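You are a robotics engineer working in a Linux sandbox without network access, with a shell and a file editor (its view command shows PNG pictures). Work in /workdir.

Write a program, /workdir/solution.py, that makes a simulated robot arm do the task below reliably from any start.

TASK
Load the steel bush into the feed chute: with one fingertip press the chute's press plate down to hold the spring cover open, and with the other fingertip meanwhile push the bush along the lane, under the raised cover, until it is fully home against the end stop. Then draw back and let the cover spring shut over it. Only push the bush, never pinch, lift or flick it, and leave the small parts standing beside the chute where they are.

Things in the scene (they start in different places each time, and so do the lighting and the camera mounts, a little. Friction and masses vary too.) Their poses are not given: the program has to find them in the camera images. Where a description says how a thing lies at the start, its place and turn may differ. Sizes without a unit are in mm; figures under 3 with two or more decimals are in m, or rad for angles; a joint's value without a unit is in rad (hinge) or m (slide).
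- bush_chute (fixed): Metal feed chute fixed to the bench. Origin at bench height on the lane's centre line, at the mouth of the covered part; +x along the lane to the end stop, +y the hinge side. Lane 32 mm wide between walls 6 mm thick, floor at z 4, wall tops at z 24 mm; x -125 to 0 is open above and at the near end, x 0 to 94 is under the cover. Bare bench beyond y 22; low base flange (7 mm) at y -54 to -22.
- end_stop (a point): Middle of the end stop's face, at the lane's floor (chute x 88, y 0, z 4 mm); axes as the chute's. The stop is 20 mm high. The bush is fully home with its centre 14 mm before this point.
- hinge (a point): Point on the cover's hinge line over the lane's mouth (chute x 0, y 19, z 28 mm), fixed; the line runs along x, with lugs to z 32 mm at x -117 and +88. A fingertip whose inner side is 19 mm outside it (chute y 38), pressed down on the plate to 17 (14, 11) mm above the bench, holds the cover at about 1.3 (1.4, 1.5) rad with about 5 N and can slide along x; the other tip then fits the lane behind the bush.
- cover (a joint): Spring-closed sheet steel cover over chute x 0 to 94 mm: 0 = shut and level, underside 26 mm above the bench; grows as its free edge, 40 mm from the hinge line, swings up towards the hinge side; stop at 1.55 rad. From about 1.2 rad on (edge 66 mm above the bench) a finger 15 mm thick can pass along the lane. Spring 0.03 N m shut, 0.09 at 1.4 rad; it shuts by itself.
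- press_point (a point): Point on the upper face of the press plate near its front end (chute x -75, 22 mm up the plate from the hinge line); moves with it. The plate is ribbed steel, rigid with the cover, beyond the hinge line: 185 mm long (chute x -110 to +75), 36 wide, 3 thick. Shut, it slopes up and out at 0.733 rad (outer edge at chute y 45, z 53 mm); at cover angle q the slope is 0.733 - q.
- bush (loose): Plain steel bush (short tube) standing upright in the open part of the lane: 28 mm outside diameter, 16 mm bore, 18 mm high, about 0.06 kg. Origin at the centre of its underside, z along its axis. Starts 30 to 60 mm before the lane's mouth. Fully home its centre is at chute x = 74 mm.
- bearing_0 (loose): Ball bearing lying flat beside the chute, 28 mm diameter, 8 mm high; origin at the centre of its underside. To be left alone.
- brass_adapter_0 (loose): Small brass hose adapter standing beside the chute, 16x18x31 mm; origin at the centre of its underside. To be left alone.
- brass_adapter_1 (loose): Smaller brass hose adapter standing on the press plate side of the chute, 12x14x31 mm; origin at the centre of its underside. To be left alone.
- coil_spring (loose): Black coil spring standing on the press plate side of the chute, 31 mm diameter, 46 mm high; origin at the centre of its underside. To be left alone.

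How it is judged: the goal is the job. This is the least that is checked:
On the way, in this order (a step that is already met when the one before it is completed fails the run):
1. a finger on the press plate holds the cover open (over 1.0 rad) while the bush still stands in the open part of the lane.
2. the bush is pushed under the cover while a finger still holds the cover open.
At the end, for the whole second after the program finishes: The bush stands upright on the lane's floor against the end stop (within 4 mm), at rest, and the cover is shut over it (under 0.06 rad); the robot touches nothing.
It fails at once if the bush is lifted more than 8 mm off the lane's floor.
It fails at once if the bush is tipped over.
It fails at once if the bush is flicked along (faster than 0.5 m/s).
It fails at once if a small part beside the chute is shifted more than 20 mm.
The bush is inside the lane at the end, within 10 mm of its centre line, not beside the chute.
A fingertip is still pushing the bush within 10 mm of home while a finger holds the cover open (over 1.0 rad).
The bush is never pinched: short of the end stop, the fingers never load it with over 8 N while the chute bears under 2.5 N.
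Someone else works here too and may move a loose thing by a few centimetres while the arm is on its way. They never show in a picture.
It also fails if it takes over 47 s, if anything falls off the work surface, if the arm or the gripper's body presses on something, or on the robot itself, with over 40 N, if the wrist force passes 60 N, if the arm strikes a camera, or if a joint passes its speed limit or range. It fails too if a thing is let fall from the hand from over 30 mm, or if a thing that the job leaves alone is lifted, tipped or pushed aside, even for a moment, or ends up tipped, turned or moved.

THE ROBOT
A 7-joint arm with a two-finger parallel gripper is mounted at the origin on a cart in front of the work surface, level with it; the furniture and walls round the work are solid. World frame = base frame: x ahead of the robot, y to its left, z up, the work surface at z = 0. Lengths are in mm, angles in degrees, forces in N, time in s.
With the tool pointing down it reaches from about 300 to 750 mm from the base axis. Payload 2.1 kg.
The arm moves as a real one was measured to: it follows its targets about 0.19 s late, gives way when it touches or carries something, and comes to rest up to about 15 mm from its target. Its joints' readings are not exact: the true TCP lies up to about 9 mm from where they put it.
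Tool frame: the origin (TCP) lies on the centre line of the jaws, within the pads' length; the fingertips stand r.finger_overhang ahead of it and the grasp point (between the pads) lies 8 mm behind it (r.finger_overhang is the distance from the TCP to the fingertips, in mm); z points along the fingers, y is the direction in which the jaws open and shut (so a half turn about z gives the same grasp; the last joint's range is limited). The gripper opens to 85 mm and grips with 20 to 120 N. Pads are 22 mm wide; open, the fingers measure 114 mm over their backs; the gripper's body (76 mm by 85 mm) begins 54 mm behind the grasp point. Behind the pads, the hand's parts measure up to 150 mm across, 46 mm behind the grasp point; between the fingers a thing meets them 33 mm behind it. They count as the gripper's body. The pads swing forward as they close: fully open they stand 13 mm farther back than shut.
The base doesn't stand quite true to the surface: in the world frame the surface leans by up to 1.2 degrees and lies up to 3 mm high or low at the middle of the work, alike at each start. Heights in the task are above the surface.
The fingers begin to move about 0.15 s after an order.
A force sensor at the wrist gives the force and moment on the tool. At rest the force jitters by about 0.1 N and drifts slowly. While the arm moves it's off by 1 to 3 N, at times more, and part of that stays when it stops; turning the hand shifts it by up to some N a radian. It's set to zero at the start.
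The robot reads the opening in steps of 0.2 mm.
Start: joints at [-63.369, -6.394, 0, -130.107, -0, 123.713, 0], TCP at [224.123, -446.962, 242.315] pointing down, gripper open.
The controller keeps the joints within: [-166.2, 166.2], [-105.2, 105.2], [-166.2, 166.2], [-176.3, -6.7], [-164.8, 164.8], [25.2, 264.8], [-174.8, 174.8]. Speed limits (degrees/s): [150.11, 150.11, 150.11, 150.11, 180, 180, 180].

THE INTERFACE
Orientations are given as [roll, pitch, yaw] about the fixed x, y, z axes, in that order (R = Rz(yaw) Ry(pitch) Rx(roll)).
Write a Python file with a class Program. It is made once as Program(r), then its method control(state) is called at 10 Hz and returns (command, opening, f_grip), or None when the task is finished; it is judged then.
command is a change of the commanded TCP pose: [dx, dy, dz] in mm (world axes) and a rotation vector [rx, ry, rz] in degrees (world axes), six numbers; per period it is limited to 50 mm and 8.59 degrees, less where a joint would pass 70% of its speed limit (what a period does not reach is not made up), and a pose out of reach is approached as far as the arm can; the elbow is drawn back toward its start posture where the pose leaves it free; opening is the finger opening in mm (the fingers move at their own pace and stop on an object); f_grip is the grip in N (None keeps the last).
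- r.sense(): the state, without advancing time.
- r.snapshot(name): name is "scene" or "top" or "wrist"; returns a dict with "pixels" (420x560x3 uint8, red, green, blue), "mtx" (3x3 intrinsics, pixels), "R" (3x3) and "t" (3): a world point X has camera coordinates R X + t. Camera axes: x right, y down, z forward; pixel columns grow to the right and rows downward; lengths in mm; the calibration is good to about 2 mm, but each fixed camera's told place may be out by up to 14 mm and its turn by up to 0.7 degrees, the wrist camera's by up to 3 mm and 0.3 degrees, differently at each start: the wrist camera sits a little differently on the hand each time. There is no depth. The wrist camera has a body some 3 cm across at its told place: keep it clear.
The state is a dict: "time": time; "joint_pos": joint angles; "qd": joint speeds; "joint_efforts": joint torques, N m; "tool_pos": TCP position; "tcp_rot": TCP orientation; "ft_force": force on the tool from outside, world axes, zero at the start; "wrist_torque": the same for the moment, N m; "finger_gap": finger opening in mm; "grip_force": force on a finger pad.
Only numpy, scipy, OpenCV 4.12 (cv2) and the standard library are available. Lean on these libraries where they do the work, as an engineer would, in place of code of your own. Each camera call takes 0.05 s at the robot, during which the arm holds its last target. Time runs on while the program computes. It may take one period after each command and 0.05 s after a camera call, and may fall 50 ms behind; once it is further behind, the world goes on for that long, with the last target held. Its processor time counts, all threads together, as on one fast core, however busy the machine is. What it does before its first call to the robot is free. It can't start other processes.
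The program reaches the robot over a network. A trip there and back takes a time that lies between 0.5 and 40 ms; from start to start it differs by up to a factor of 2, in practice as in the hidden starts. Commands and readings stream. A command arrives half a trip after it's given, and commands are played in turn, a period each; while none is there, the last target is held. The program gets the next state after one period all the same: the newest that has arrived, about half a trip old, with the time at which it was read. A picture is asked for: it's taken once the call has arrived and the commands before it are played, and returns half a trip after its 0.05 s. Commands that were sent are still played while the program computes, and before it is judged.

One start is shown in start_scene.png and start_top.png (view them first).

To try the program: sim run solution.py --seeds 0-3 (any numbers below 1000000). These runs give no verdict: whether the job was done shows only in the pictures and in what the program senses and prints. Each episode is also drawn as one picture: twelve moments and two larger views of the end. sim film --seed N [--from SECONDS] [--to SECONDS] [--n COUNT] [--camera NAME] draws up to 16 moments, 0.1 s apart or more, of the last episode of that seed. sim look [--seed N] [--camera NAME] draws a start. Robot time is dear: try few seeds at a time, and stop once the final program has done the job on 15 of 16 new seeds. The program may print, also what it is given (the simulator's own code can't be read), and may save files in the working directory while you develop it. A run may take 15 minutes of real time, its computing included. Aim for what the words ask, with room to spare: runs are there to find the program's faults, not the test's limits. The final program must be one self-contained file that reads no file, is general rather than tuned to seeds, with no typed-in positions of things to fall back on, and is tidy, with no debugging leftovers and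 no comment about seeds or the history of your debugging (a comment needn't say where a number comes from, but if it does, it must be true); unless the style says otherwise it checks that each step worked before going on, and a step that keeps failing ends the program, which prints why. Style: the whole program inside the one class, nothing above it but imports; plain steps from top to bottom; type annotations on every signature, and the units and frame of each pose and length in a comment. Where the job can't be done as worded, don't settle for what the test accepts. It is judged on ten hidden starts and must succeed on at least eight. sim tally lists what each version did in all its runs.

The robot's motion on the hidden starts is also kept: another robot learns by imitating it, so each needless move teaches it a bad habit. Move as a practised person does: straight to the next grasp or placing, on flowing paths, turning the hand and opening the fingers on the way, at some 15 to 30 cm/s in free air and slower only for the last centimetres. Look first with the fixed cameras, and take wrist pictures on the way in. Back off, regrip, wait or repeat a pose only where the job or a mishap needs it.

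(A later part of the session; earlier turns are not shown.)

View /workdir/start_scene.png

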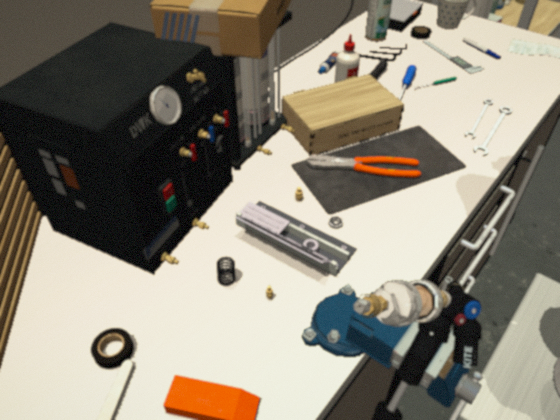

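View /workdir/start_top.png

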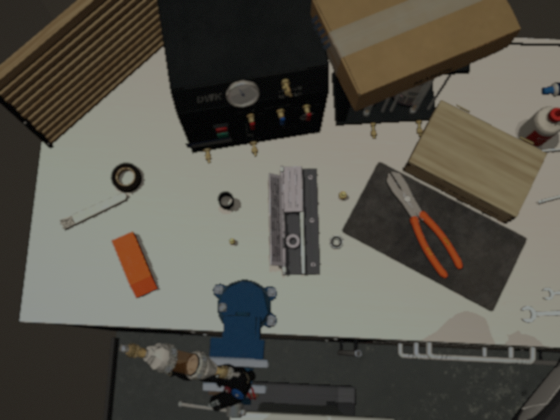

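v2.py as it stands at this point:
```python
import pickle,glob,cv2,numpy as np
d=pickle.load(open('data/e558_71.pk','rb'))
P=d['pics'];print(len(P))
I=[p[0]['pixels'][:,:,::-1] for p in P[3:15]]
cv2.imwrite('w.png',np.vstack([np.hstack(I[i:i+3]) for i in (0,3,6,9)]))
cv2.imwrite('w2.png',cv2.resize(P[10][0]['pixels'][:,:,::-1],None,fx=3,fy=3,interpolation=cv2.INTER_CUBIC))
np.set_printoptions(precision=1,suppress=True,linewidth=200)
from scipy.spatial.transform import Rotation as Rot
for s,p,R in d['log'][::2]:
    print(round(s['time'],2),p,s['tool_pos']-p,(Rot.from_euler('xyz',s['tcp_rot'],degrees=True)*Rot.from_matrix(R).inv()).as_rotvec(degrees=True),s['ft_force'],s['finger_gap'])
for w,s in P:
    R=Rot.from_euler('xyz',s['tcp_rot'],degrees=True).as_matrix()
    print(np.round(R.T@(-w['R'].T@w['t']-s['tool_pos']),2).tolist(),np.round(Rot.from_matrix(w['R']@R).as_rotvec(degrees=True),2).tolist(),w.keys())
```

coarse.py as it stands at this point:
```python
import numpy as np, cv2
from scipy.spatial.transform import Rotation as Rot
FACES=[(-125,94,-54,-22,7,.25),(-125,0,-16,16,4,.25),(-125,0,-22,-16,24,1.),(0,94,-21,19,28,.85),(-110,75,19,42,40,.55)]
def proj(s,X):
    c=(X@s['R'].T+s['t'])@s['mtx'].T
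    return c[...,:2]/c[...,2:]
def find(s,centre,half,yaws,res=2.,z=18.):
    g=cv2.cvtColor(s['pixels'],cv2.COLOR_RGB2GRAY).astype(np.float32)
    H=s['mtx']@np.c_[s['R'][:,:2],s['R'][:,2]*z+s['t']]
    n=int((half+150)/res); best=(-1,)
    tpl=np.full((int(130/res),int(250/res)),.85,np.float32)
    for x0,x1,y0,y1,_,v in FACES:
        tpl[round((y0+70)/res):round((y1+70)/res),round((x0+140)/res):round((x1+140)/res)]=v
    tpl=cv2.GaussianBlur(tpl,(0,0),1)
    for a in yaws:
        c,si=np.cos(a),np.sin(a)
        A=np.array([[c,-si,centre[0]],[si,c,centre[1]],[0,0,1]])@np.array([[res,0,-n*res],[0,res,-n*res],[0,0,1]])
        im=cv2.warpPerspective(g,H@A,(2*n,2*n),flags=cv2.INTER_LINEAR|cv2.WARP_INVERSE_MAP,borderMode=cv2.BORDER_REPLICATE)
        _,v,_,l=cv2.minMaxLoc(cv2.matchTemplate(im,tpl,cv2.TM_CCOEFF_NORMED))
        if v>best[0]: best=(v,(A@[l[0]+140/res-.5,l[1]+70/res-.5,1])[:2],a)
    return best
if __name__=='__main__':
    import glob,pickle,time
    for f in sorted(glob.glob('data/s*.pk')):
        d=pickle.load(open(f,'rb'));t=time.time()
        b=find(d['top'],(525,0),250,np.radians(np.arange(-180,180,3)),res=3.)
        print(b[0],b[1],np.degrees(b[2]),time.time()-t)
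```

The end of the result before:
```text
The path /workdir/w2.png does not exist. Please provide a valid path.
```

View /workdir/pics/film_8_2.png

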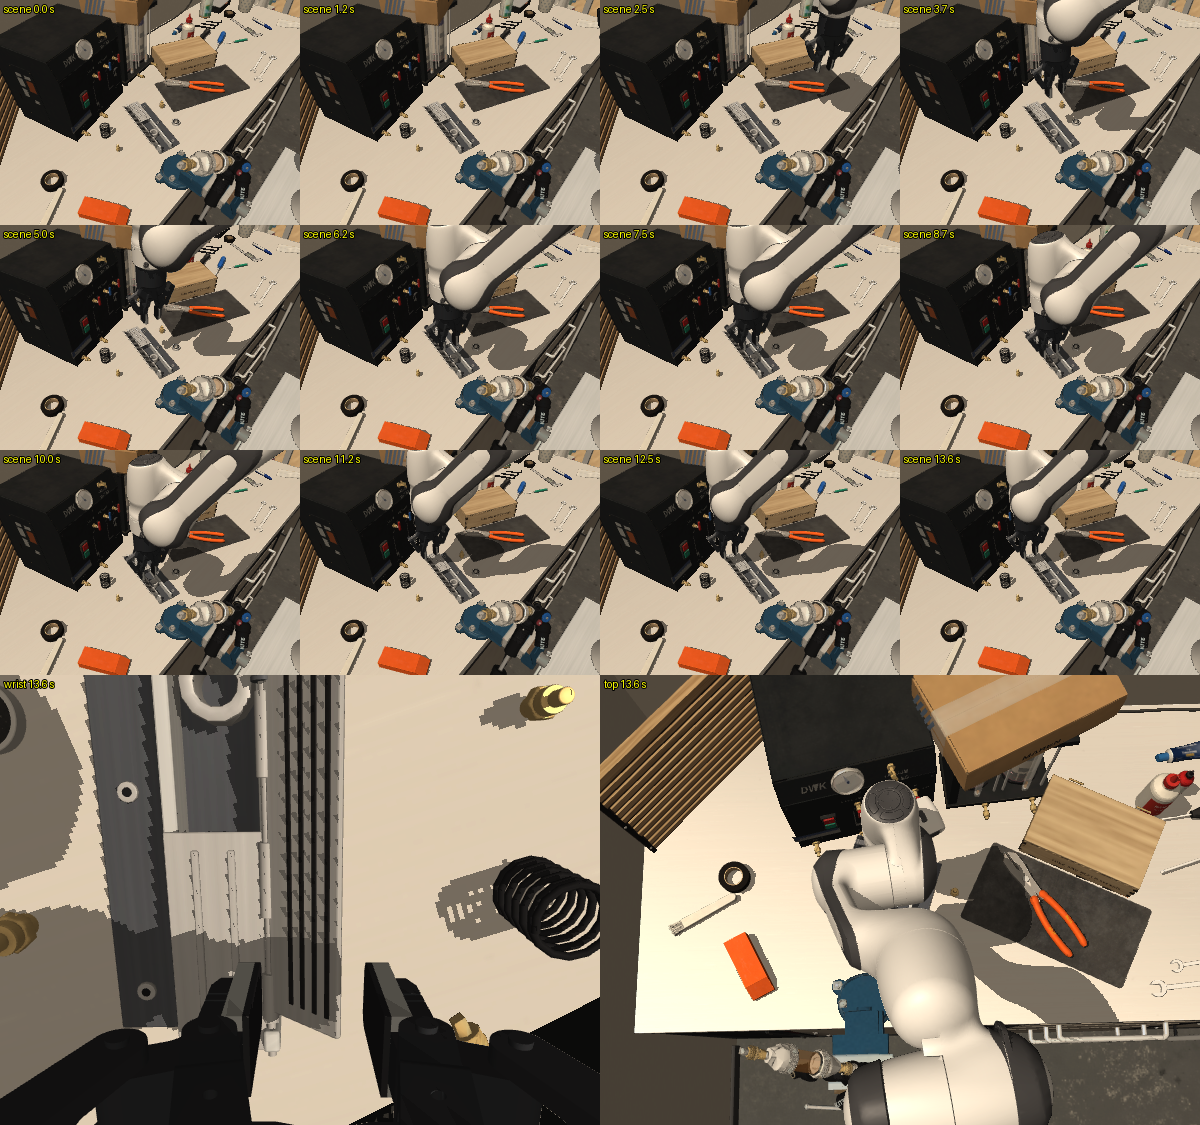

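```bash
cd /workdir; sed -i 's/P\[3:15\]/P[2:14]/' v2.py; python3 v2.py
```

View /workdir/w.png

View /workdir/w2.png

```text
14
0.0 [ 224.  -446.7  241.1] [0. 0. 0.] [ 0. -0.  0.] [0. 0. 0.] 85.491
0.36 [ 224.5 -445.8  241. ] [-0.5 -0.9  0.1] [ 0.  -0.  -0.1] [ 0. -0. -0.] 79.902
0.56 [ 227.6 -440.1  240.4] [-3.6 -6.4  0.4] [ 0.   0.  -0.6] [0.  0.  0.2] 51.543
0.81 [ 235.  -426.3  239.1] [ -7.7 -15.7  -1. ] [ 0.3  0.2 -1.2] [-0.1 -0.3  1.1] 32.084999999999994
1.01 [ 247.6 -402.9  236.9] [-12.  -27.4  -2.6] [ 0.7  0.6 -1.6] [-0.3 -0.2  0.6] 32.084999999999994
1.27 [ 265.5 -369.6  233.7] [-12.4 -30.   -2.1] [ 1.   1.1 -1.4] [-1.  -0.7  0.1] 32.084999999999994
1.47 [ 288.2 -327.2  229.6] [-20.  -44.4   0.5] [ 1.   1.2 -2.5] [ 0.  -0.3 -1.2] 32.084999999999994
1.67 [ 314.9 -277.5  224.9] [-22.1 -51.5   1.2] [ 1.   1.3 -3.2] [-1.1  0.2 -0.9] 32.084999999999994
1.92 [ 344.3 -222.9  219.6] [-21.3 -48.5   2. ] [ 0.7  1.4 -3.1] [-1.5 -1.2  1.6] 32.084999999999994
2.12 [ 374.9 -166.   214.2] [-26.  -55.8   3.1] [ 0.6  1.3 -3.7] [-0.1  0.4 -1. ] 32.084999999999994
2.37 [ 405.1 -109.8  208.8] [-20.5 -40.4   3.3] [ 0.1  1.2 -2.7] [-0.2  1.9  0.2] 32.084999999999994
2.57 [433.3 -57.3 203.8] [-30.1 -49.3   5.7] [-0.5  0.8 -3.4] [-0.4 -0.5  1.1] 32.084999999999994
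2.77 [458.2 -11.  199.3] [-32.1 -45.2   5.5] [-0.7  0.4 -3.2] [-0.1  2.1 -1.9] 32.084999999999994
3.02 [478.6  27.  195.7] [-26.4 -30.    4. ] [ 0.1  0.2 -2.4] [ 0.1 -0.3 -0. ] 32.084999999999994
3.23 [493.8  55.4 193. ] [-24.2 -28.8   3.9] [ 0.1  0.3 -2.1] [ 0.5 -0.9 -0.2] 32.084999999999994
3.48 [503.8  73.8 191.2] [-16.2 -13.6   1.7] [ 0.2  0.4 -0.9] [-0.5  0.8 -0.3] 32.084999999999994
3.67 [508.9  83.3 190.3] [-13.   -8.8   0.3] [ 0.3  0.5 -0.5] [-0.3 -0.8  0.4] 32.084999999999994
3.88 [510.4  86.1 190. ] [-8.9 -2.8 -0.4] [0.4 0.4 0. ] [-0.1  0.7  0.6] 32.084999999999994
4.12 [510.4  86.2 190. ] [-6.4 -0.3 -1.1] [0.5 0.4 0.3] [-0.  -0.   0.1] 32.084999999999994
4.33 [510.4  86.2 190. ] [-6.1 -0.8 -1.1] [0.5 0.4 0.2] [ 0.1 -0.   0. ] 32.084999999999994
4.53 [510.4  86.2 190. ] [-6.  -0.8 -1. ] [0.5 0.4 0.2] [0.1 0.1 0.2] 32.084999999999994
4.72 [510.4  86.2 190. ] [-6.1 -0.6 -1. ] [0.5 0.4 0.2] [0.2 0.  0.2] 32.084999999999994
4.92 [510.4  86.2 190. ] [-6.1 -0.6 -1. ] [0.5 0.4 0.2] [0.1 0.  0.2] 32.084999999999994
5.18 [510.2  86.5 189.4] [-5.9 -0.8 -0.4] [0.5 0.4 0.2] [0.1 0.1 0.1] 32.084999999999994
5.38 [506.9  91.1 178.6] [-2.8 -4.9  9.6] [0.5 0.5 0.3] [-0.   0.2  0.1] 32.084999999999994
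5.58 [499.6 101.3 155. ] [ 3.7 -9.7 24.8] [0.6 0.6 0.2] [-0.8  0.9  1.3] 32.084999999999994
5.78 [492.2 111.5 131.4] [ 4.8 -9.1 24.7] [0.5 0.7 0.3] [ 0.1 -0.   0.5] 32.084999999999994
5.98 [488.9 116.2 120.6] [ 0.1 -3.3 10.5] [0.5 1.  0.3] [ 0.1  0.5 -0.7] 32.084999999999994
6.23 [488.7 116.4 120. ] [-3.1  0.9 -0.9] [0.5 1.1 0.3] [ 0.   0.1 -0.3] 32.084999999999994
6.43 [488.7 116.4 120. ] [-2.4 -0.  -0.9] [0.5 1.  0.2] [ 0.2 -0.   0. ] 32.084999999999994
6.63 [488.7 116.4 120. ] [-2.3 -0.4 -1. ] [0.4 1.  0.2] [-0.1 -0.  -0. ] 32.084999999999994
6.83 [488.7 116.4 120. ] [-2.2 -0.5 -1.1] [0.3 1.  0.2] [0.1 0.1 0.1] 32.084999999999994
7.03 [488.7 116.4 120. ] [-2.2 -0.6 -1.2] [0.2 1.  0.2] [-0.   0.2 -0. ] 32.084999999999994
7.28 [488.7 116.4 119.7] [-2.2 -0.8 -1. ] [0.2 1.  0.2] [-0.1  0.   0.1] 32.084999999999994
7.48 [488.7 116.4 114.3] [-1.9 -1.   4.4] [0.1 0.9 0.2] [0.1 0.2 0.1] 32.084999999999994
7.68 [488.7 116.4 102.5] [-1.8 -1.  13.4] [0.2 0.7 0.2] [ 0.2 -0.4  0.6] 32.084999999999994
7.88 [488.7 116.4  90.7] [-2.5 -0.8 14.1] [0.3 0.7 0.2] [-0.4 -0.7  0.5] 32.084999999999994
8.08 [488.7 116.4  85.3] [-2.9 -0.6  6.7] [0.4 0.9 0.2] [-0.2  0.5  0.3] 32.084999999999994
8.34 [488.7 116.4  85. ] [-3.  -0.5 -0.1] [0.4 1.  0.2] [ 0.   0.2 -0.1] 32.084999999999994
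8.54 [488.7 116.4  85. ] [-2.8 -0.6 -0.1] [0.4 0.9 0.2] [0.2 0.2 0.1] 32.084999999999994
8.74 [488.7 116.4  85. ] [-2.7 -0.7 -0.2] [0.3 0.9 0.2] [ 0.2  0.1 -0.1] 32.084999999999994
8.94 [488.7 116.4  85. ] [-2.7 -0.8 -0.2] [0.2 0.9 0.2] [0.1 0.1 0.1] 32.084999999999994
9.14 [488.7 116.4  85. ] [-2.7 -1.  -0.2] [0.2 0.9 0.2] [ 0.2  0.  -0. ] 32.084999999999994
9.39 [488.8 116.4  85. ] [-2.8 -1.1 -0.3] [0.1 0.9 0.2] [0.2 0.1 0.1] 32.084999999999994
9.59 [491.7 115.4  85. ] [-5.6 -0.4 -0.3] [0.1 0.9 0.2] [-0. -0.  0.] 32.084999999999994
9.79 [500.5 112.6  85. ] [-13.5   0.9  -0.1] [0.1 0.8 0. ] [-0.3 -0.1 -0.1] 32.084999999999994
9.99 [515.5 107.7  85. ] [-21.    3.    1.7] [ 0.1  0.3 -0.4] [-0.8  0.5  0.8] 32.084999999999994
10.19 [535.1 101.3  85. ] [-24.7   5.6   2.5] [ 0.2 -0.4 -0.7] [-0.8 -0.5  0. ] 32.084999999999994
10.39 [556.4  94.4  85. ] [-25.3   7.3   1.8] [ 0.2 -1.  -0.7] [-0.5  0.2  0. ] 32.084999999999994
10.59 [576.   88.1  85. ] [-23.8   7.4   1.2] [ 0.1 -1.1 -0.6] [-0.1  0.2 -0.1] 32.084999999999994
10.79 [591.   83.2  85. ] [-19.1   5.4   0.9] [-0.1 -1.1 -0.6] [ 0.1 -0.3  0. ] 32.084999999999994
10.99 [599.8  80.3  85. ] [-12.6   3.2   0.2] [-0.1 -1.1 -0.6] [0.5 0.  0.1] 32.084999999999994
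11.19 [602.7  79.4  85. ] [-6.2  1.7 -0.7] [-0.2 -1.1 -0.6] [0.1 0.  0.5] 32.084999999999994
11.39 [602.8  79.3  85. ] [-2.7  1.3 -1.2] [-0.2 -1.  -0.5] [-0.1 -0.2 -0. ] 32.084999999999994
11.59 [602.8  79.3  85. ] [-2.1  1.3 -1.3] [-0.2 -1.  -0.5] [-0.   0.1  0. ] 32.084999999999994
11.79 [602.8  79.3  85. ] [-2.1  1.3 -1.2] [-0.2 -1.  -0.5] [-0.   0.2  0.1] 32.084999999999994
11.99 [602.8  79.3  85. ] [-2.1  1.3 -1.2] [-0.2 -1.  -0.5] [-0.1  0.   0.1] 32.084999999999994
12.19 [602.8  79.3  85. ] [-2.1  1.3 -1.2] [-0.2 -1.  -0.5] [-0.1  0.1  0.1] 32.084999999999994
[-65.34, 2.76, -131.83] [11.71, -11.68, 89.47] dict_keys(['pixels', 'mtx', 'R', 't'])
[-65.15, 3.06, -132.09] [11.74, -11.71, 89.43] dict_keys(['pixels', 'mtx', 'R', 't'])
[-61.47, 9.42, -132.37] [11.79, -11.76, 88.71] dict_keys(['pixels', 'mtx', 'R', 't'])
[-60.13, 14.99, -133.0] [11.77, -11.57, 88.44] dict_keys(['pixels', 'mtx', 'R', 't'])
[-61.58, 17.84, -133.06] [11.68, -11.51, 88.25] dict_keys(['pixels', 'mtx', 'R', 't'])
[-64.51, 17.76, -132.87] [11.93, -11.37, 88.38] dict_keys(['pixels', 'mtx', 'R', 't'])
[-66.37, 9.87, -132.57] [11.78, -11.63, 88.9] dict_keys(['pixels', 'mtx', 'R', 't'])
[-65.82, 3.98, -132.03] [11.74, -11.66, 89.37] dict_keys(['pixels', 'mtx', 'R', 't'])
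[-65.34, 2.76, -131.82] [11.71, -11.68, 89.47] dict_keys(['pixels', 'mtx', 'R', 't'])
[-63.65, 4.04, -136.24] [11.74, -11.74, 89.46] dict_keys(['pixels', 'mtx', 'R', 't'])
[-65.35, 2.75, -131.86] [11.69, -11.69, 89.47] dict_keys(['pixels', 'mtx', 'R', 't'])
[-65.47, 2.81, -134.56] [11.75, -11.72, 89.48] dict_keys(['pixels', 'mtx', 'R', 't'])
[-65.34, 2.76, -131.84] [11.7, -11.69, 89.47] dict_keys(['pixels', 'mtx', 'R', 't'])
[-65.35, 2.75, -131.83] [11.71, -11.68, 89.47] dict_keys(['pixels', 'mtx', 'R', 't'])
```

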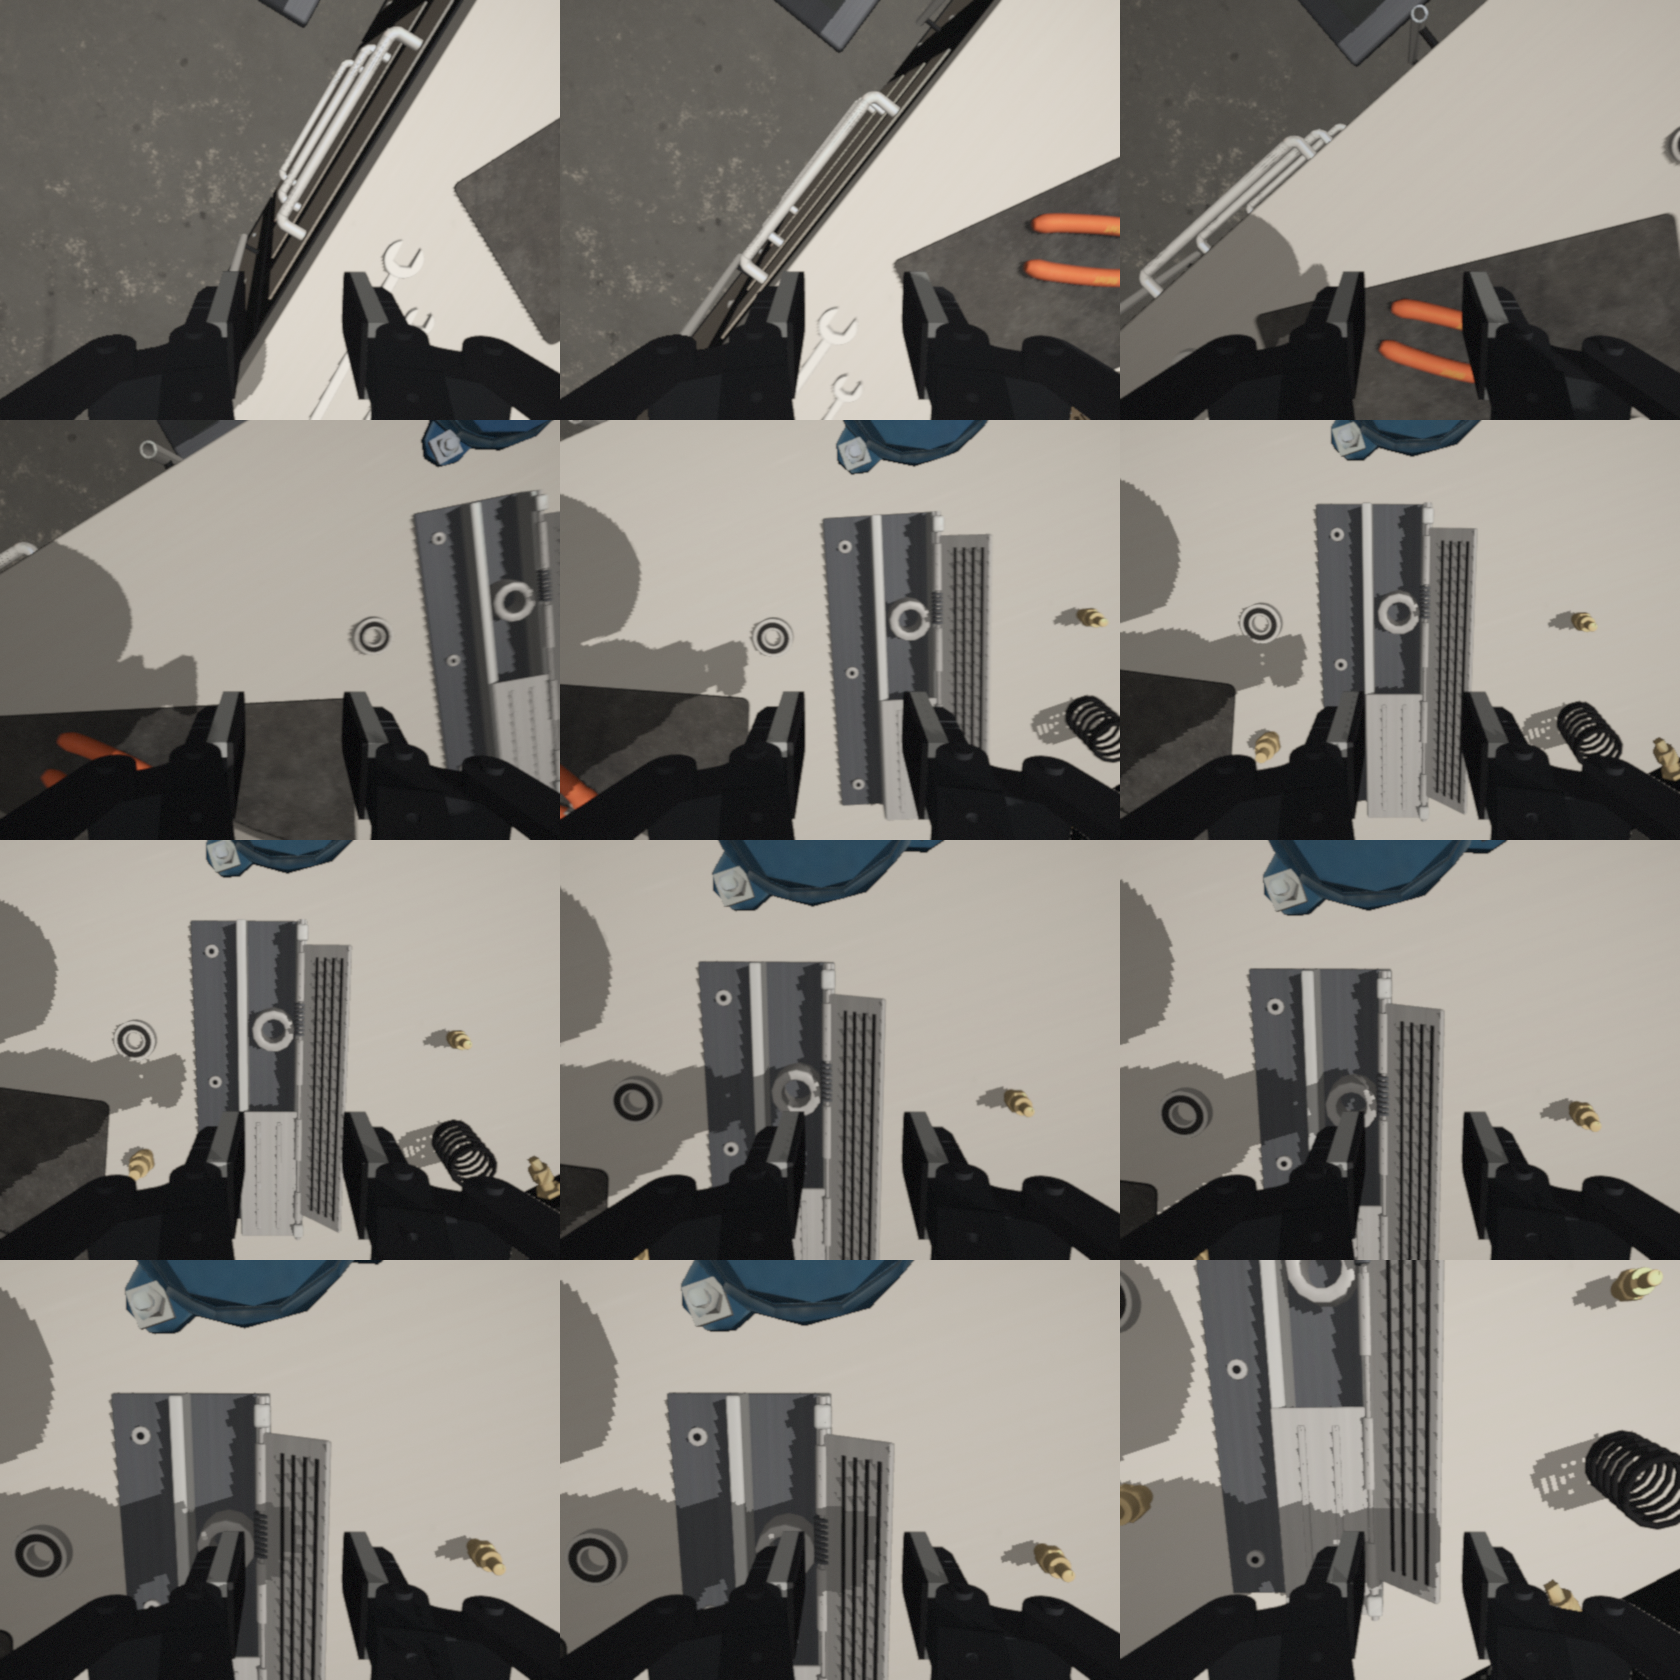

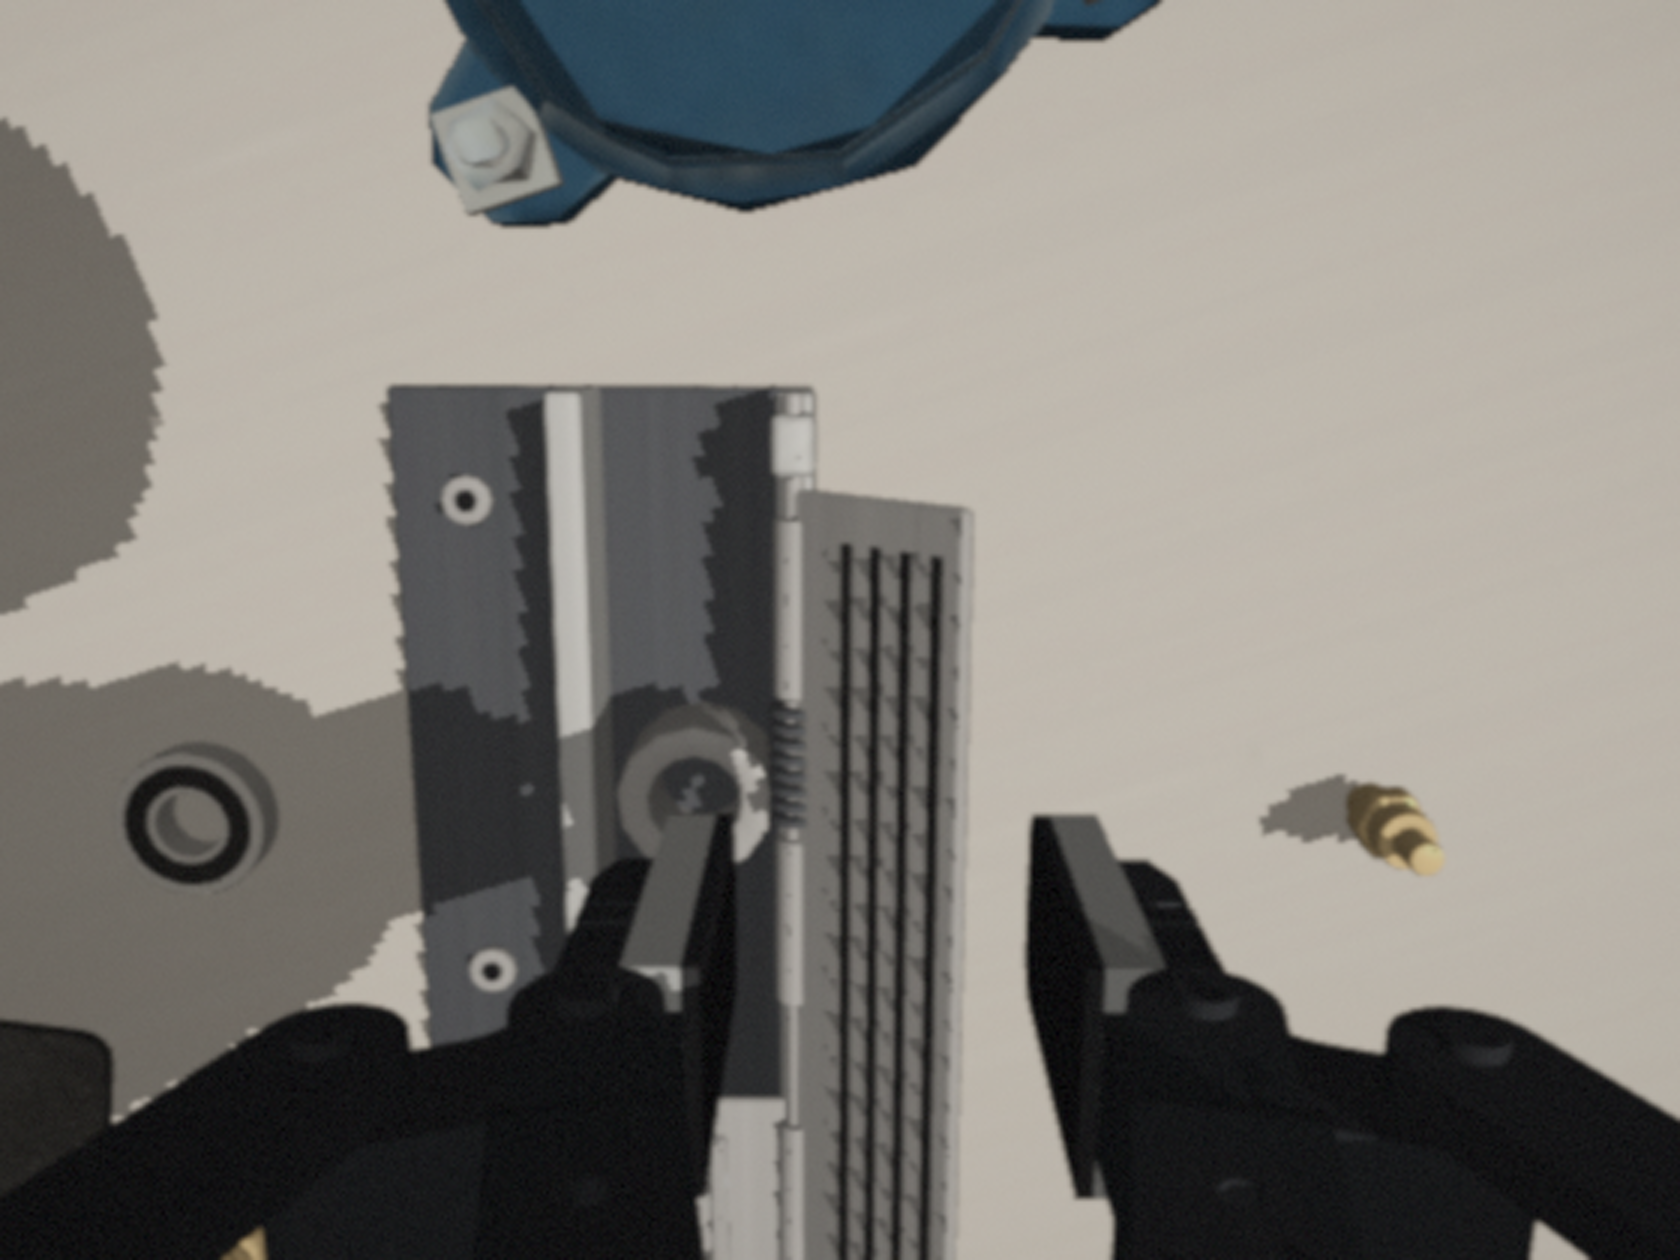

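```bash
cd /workdir; cat > v3.py <<'E'
import pickle,glob,cv2,numpy as np
from scipy.spatial.transform import Rotation as Rot
from coarse import proj
rows=[]
for f in sorted(glob.glob('data/s*.pk')):
    d=pickle.load(open(f,'rb')); w=d['wrist']; s=d['state']
    R=Rot.from_euler('xyz',s['tcp_rot'],degrees=True)
    im=cv2.resize(((w['pixels'][:,:,::-1]/255.)**.6*255).astype(np.uint8),None,fx=4,fy=4,interpolation=cv2.INTER_CUBIC)
    for sg in (1,-1):
        P=np.array([[-11,sg*42.7,-2],[11,sg*42.7,-2],[-11,sg*49.7,-2],[-11,sg*42.7,-39.5]])
        for u in proj(w,R.apply(P)+s['tool_pos']): cv2.circle(im,tuple(((u+.5)*4).astype(int)),2,(0,0,255),-1)
    rows.append(np.hstack([im[1060:1480,300:700],im[1060:1480,1680:2080]]))
cv2.imwrite('w.png',np.vstack([np.hstack(rows[i:i+2]) for i in (0,2,4)]))
E
python3 v3.py
cat > v4.py <<'E'
import pickle,glob,cv2,numpy as np
a=pickle.load(open('data/e558_71.pk','rb'))['pics'];b=pickle.load(open('data/e567_82.pk','rb'))['pics']
f=lambda p:cv2.resize(p[0]['pixels'][50:410,160:380,::-1],None,fx=4,fy=4,interpolation=cv2.INTER_CUBIC)
cv2.imwrite('w2.png',np.hstack([f(a[8]),f(b[8])]))
E
python3 v4.py
```

View /workdir/w.png

View /workdir/w2.png

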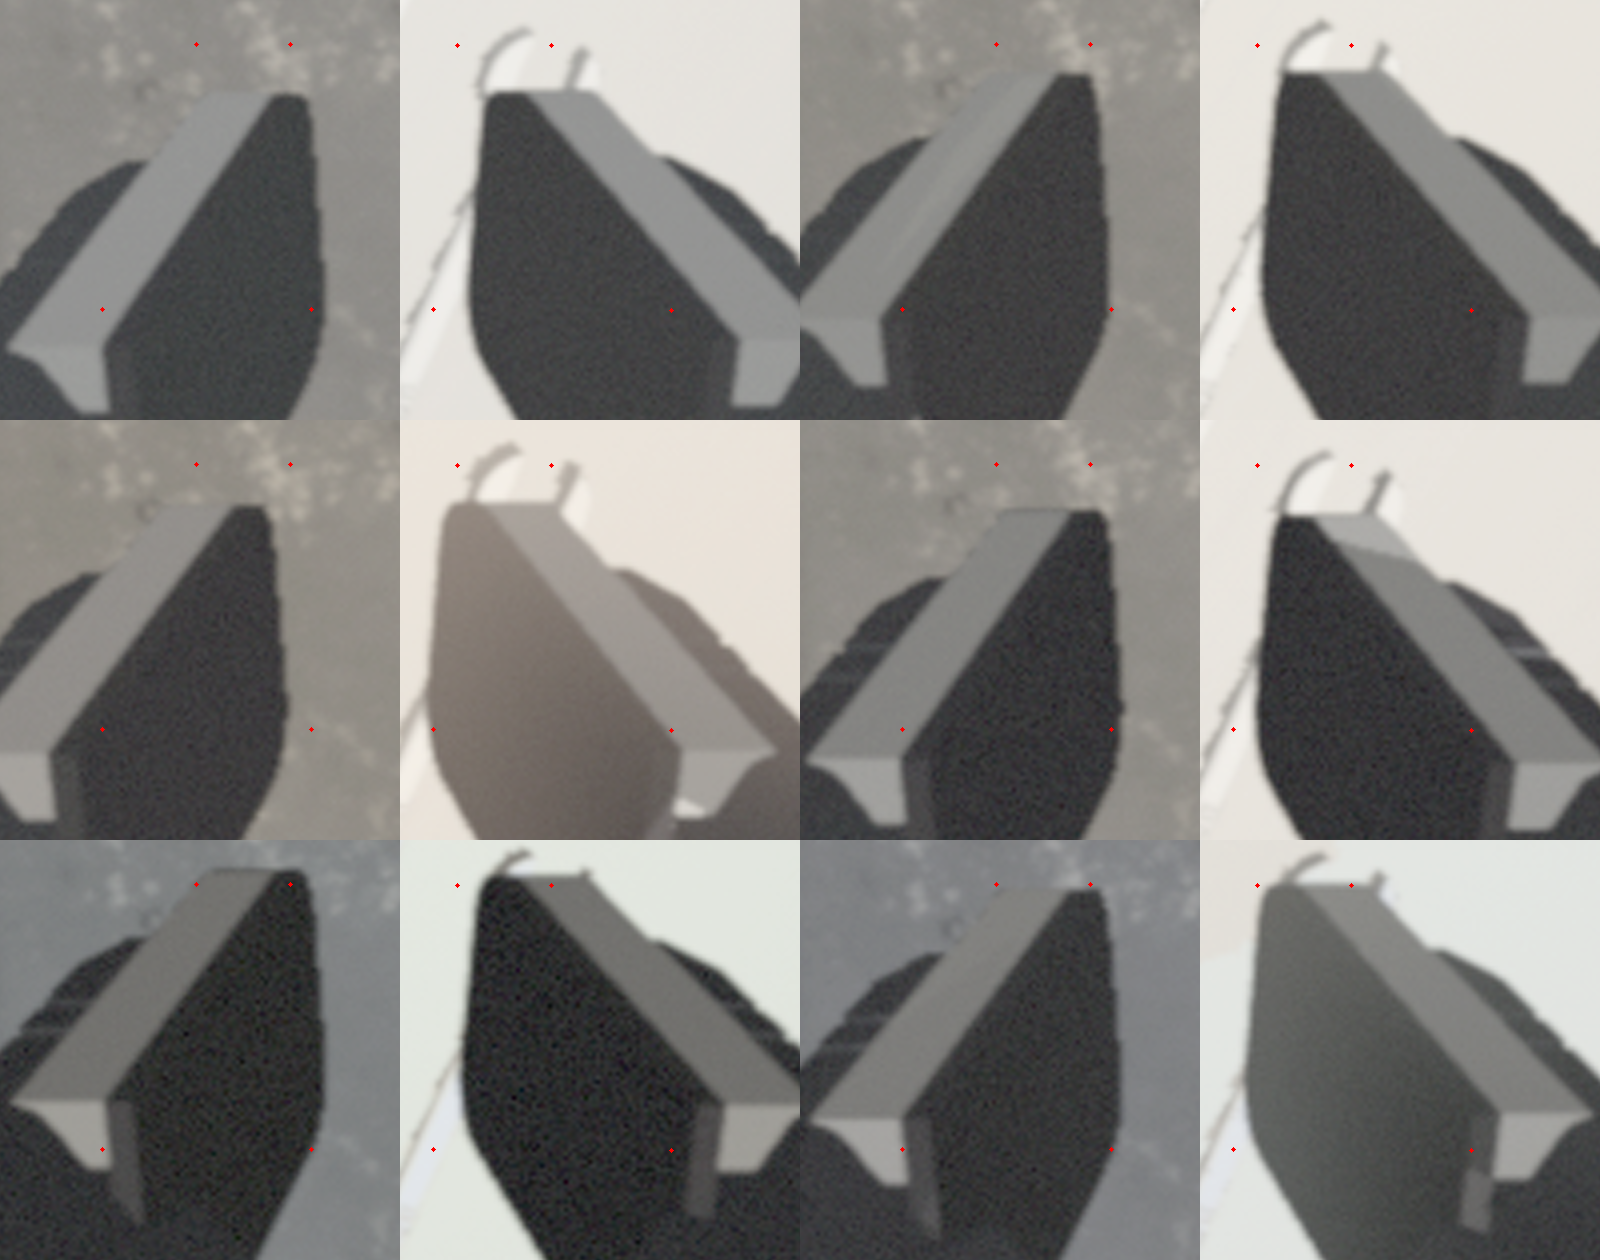

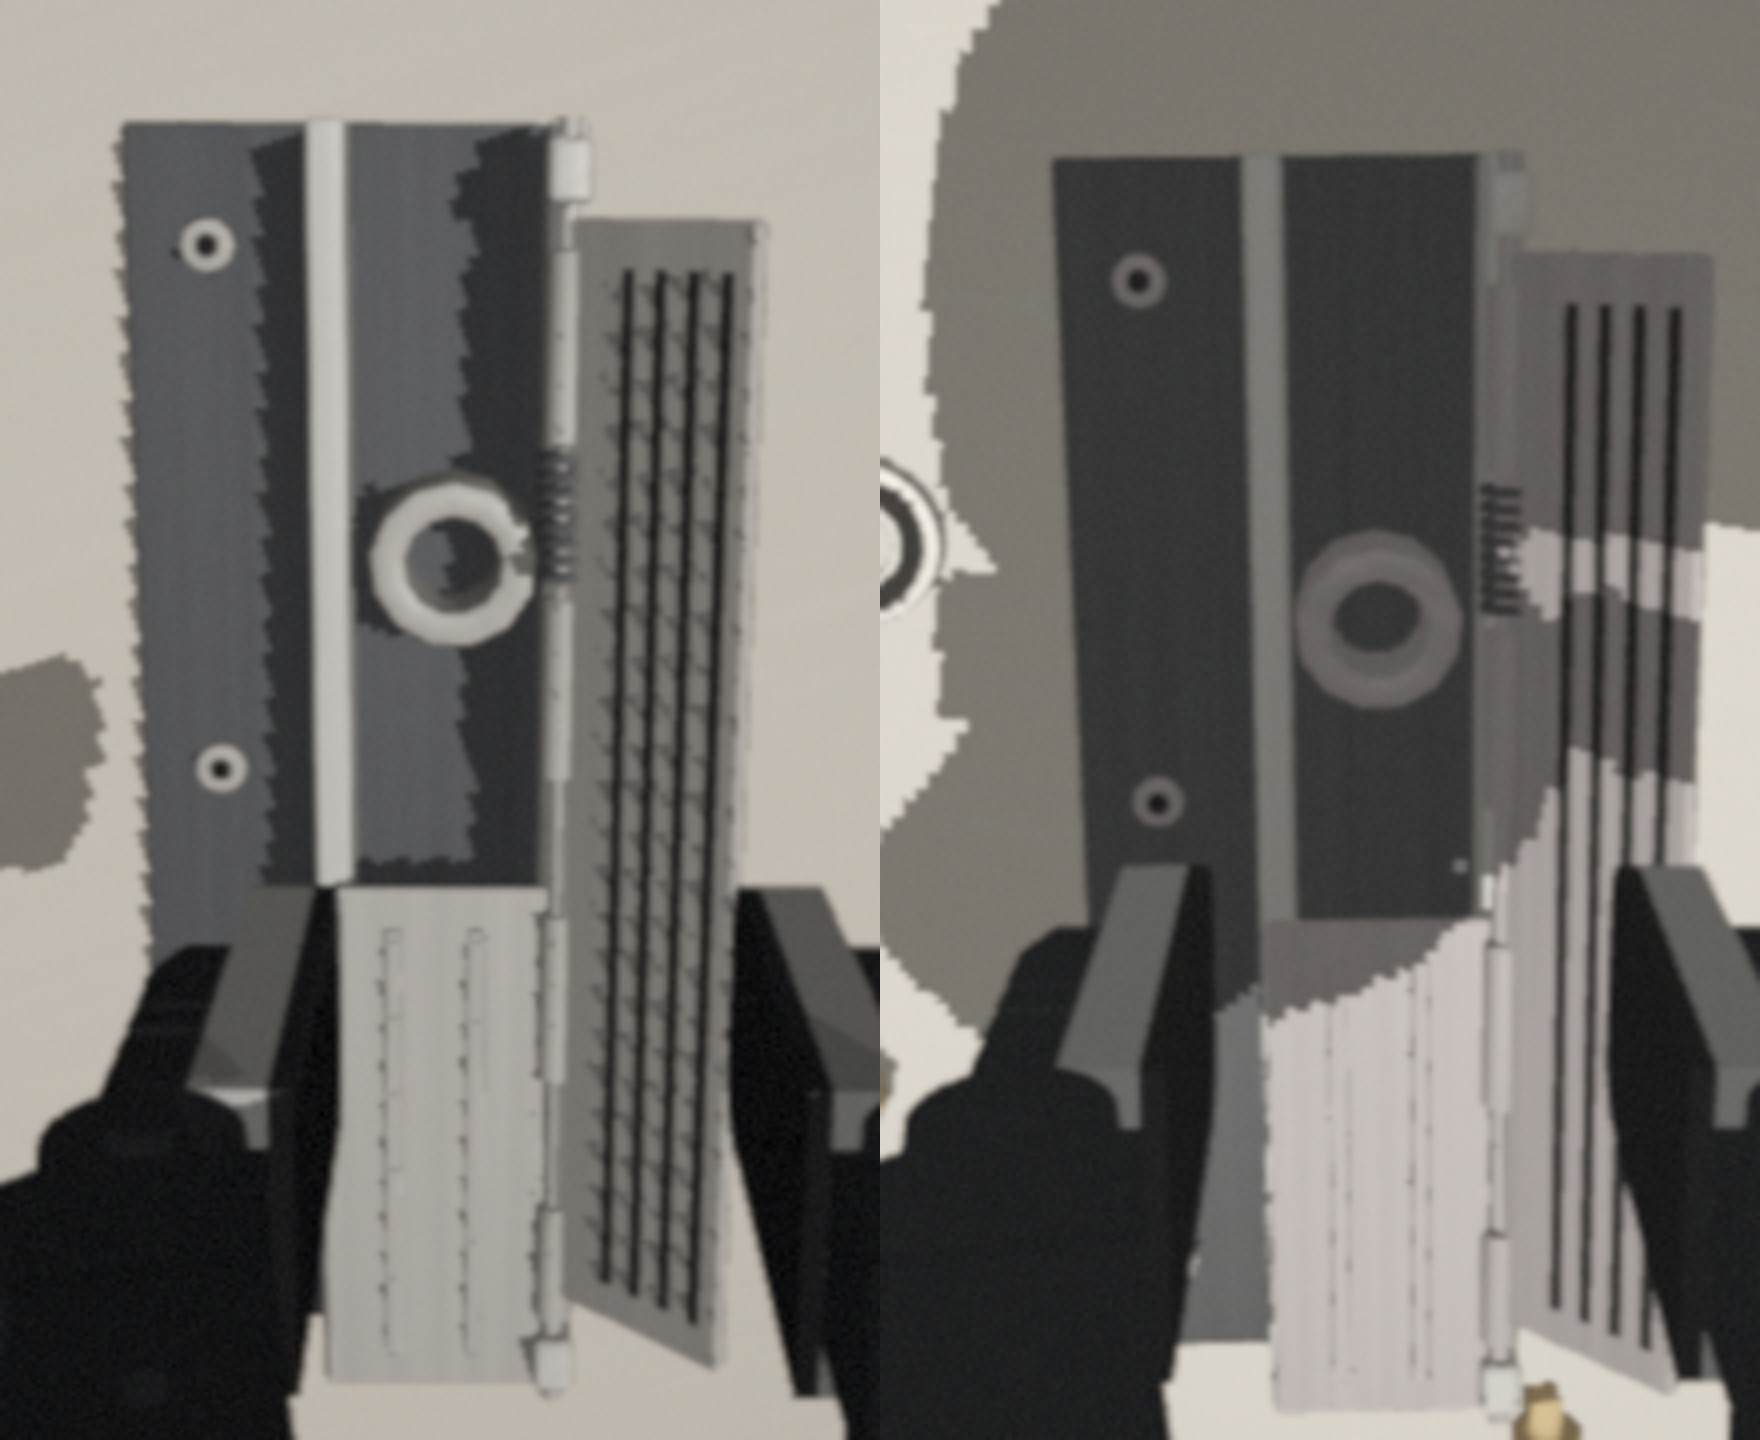

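```bash
cd /workdir; cat > fit.py <<'E'
import numpy as np, cv2, pickle, glob, time
from scipy.spatial.transform import Rotation as Rot
from scipy.optimize import least_squares
from coarse import find, proj
def seg(a,b,dark,n):
    a,b=np.array(a,float),np.array(b,float)
    P=np.linspace(a,b,n); T=np.tile((b-a)/np.linalg.norm(b-a),(n,1))
    return np.c_[P,T,np.full(n,dark)]
def pix(K,X): 
    c=X@K.T; return c[...,:2]/c[...,2:]
def search(g,K,R,t,E,w):
    u=pix(K,E[:,:3]@R.T+t); d=pix(K,(E[:,:3]+E[:,3:6])@R.T+t)-u
    d/=np.linalg.norm(d,axis=1,keepdims=True); n=np.c_[-d[:,1],d[:,0]]
    s=np.arange(-w-1,w+1.01,.5)
    m=(u[:,None]+n[:,None]*s[:,None]).astype(np.float32)
    p=cv2.remap(g,m[...,0],m[...,1],cv2.INTER_LINEAR,borderMode=cv2.BORDER_REPLICATE)
    resp=np.where(E[:,6:7]==0,p[:,4:]+p[:,:-4]-2*p[:,2:-2],E[:,6:7]*(p[:,1:-3]-p[:,3:-1]))
    k=np.argmax(resp[:,1:-1]*np.exp(-.5*(s[3:-3]/w)**2),1)+1; i=np.arange(len(E))
    a,b,c=resp[i,k-1],resp[i,k],resp[i,k+1]
    off=s[k+2]+.5*np.clip(.5*(a-c)/np.minimum(a-2*b+c,-1e-6),-1,1)
    ok=(b>.06*p[i,k+2]+1)&(u>3).all(1)&(u<[556,416]).all(1)
    return u+n*off[:,None],n,ok,off
def fit(g,K,R,t,E,ws,prior,vis=None):
    x=np.zeros(6)
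    pose=lambda x:(R@Rot.from_rotvec(x[3:]).as_matrix(),t+R@x[:3])
    for w in ws:
        F=E if w<=4 else E[E[:,6]!=0]
        q,n,ok,_=search(g,K,*pose(x),F,w)
        if vis is not None: ok&=vis(q)
        def res(x):
            R1,t1=pose(x)
            return np.r_[((pix(K,F[ok,:3]@R1.T+t1)-q[ok])*n[ok]).sum(1),x/prior]
        o=least_squares(res,x,loss='cauchy',f_scale=w/6,x_scale=[1,1,1,.01,.01,.01],max_nfev=12); x=o.x
    return *pose(x),x,(np.abs(o.fun[:-6])<1).sum(),len(F),q[ok],o.fun[:-6]
def gray(s): return cv2.GaussianBlur(cv2.cvtColor(s['pixels'],cv2.COLOR_RGB2GRAY).astype(np.float32),(0,0),.7)
def pads(gap,tip):
    E=[]
    for sg in (1,-1):
        y=sg*gap/2
        E+=[seg((-8,y,tip),(9,y,tip),sg,14),seg((-11,y,tip-3),(-11,y,tip-34),-sg,20),seg((-11,y+sg*.7,tip),(-11,y+sg*5,tip),-sg,6),seg((11,y,tip-2),(11,y,tip-12),sg,6)]
    return np.vstack(E)
def hand(w,s,tip):
    Rt=Rot.from_euler('xyz',s['tcp_rot'],degrees=True).as_matrix()
    return fit(gray(w),w['mtx'],w['R']@Rt,w['R']@s['tool_pos']+w['t'],pads(s['finger_gap'],tip),(16,8,4,3),np.array([5,5,5,.003,.003,.003]))
def draw(w,R,t,E,q,k=3):
    im=cv2.resize(w['pixels'][:,:,::-1],None,fx=k,fy=k,interpolation=cv2.INTER_CUBIC)
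    for u in pix(w['mtx'],E[:,:3]@R.T+t): cv2.circle(im,tuple(((u+.5)*k).astype(int)),2,(0,0,255),-1)
    for u in q: cv2.circle(im,tuple(((u+.5)*k).astype(int)),1,(0,255,0),-1)
    return im
np.set_printoptions(precision=2,suppress=True,linewidth=200)
if __name__=='__main__':
    for f in sorted(glob.glob('data/s*.pk')):
        d=pickle.load(open(f,'rb'))
        R,t,x,n,N,q,r=hand(d['wrist'],d['state'],-2); print(x[:3],np.degrees(x[3:]),n,N,np.median(abs(r)))
    a=draw(d['wrist'],R,t,pads(85.5,-2),q)[700:]
    for f in sorted(glob.glob('data/e*.pk')):
        P=pickle.load(open(f,'rb'))['pics']
        for i,tip in ((0,-2),(8,10),(10,10),(13,10)):
            R,t,x,n,N,q,r=hand(*P[i],tip); print(i,x[:3],np.degrees(x[3:]),n,N,np.median(abs(r)))
    cv2.imwrite('w.png',np.vstack([a,draw(P[i][0],R,t,pads(32.1,10),q)[700:]]))
E
python3 fit.py
```

View /workdir/w.png

```text
[-0.51 -1.7  -1.69] [-0.02  0.05 -0.03] 63 92 0.14679039583042688
[-2.24 -0.87 -2.11] [0.01 0.04 0.03] 62 92 0.17773586964850302
[-0.98  1.3  -1.15] [-0.02  0.01 -0.28] 64 92 0.15421078371565133
[ 0.09 -1.16 -0.53] [0.33 0.02 0.02] 63 92 0.24838807561556214
[-4.1  -1.54  0.28] [0.02 0.03 0.42] 61 92 0.16601671305660706
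[-2.55 -0.78  1.5 ] [-0.04  0.38 -0.03] 62 92 0.2541353727214487
0 [ 0.09 -1.16 -0.53] [0.33 0.02 0.02] 63 92 0.24838807561556214
8 [ 0.05 -1.08 -0.99] [ 0.59 10.14  0.02] 55 92 0.5814358780688652
10 [-2.77 -1.15 -0.18] [0.83 0.   0.01] 53 92 0.23696478328697423
13 [-2.78 -1.09 -0.23] [ 0.77 -0.01  0.02] 52 92 0.21963135328052938
0 [-2.24 -0.87 -2.11] [0.01 0.04 0.03] 62 92 0.17773586964850302
8 [-4.93 -0.79 -1.86] [ 0.57  0.01 -0.01] 55 92 0.2814134374017921
10 [-4.93 -0.22  8.85] [-1.11  0.   -0.03] 41 92 0.38455619627518256
13 [-4.92 -0.76 -1.88] [ 0.42  0.01 -0.02] 52 92 0.24987224844039368
```

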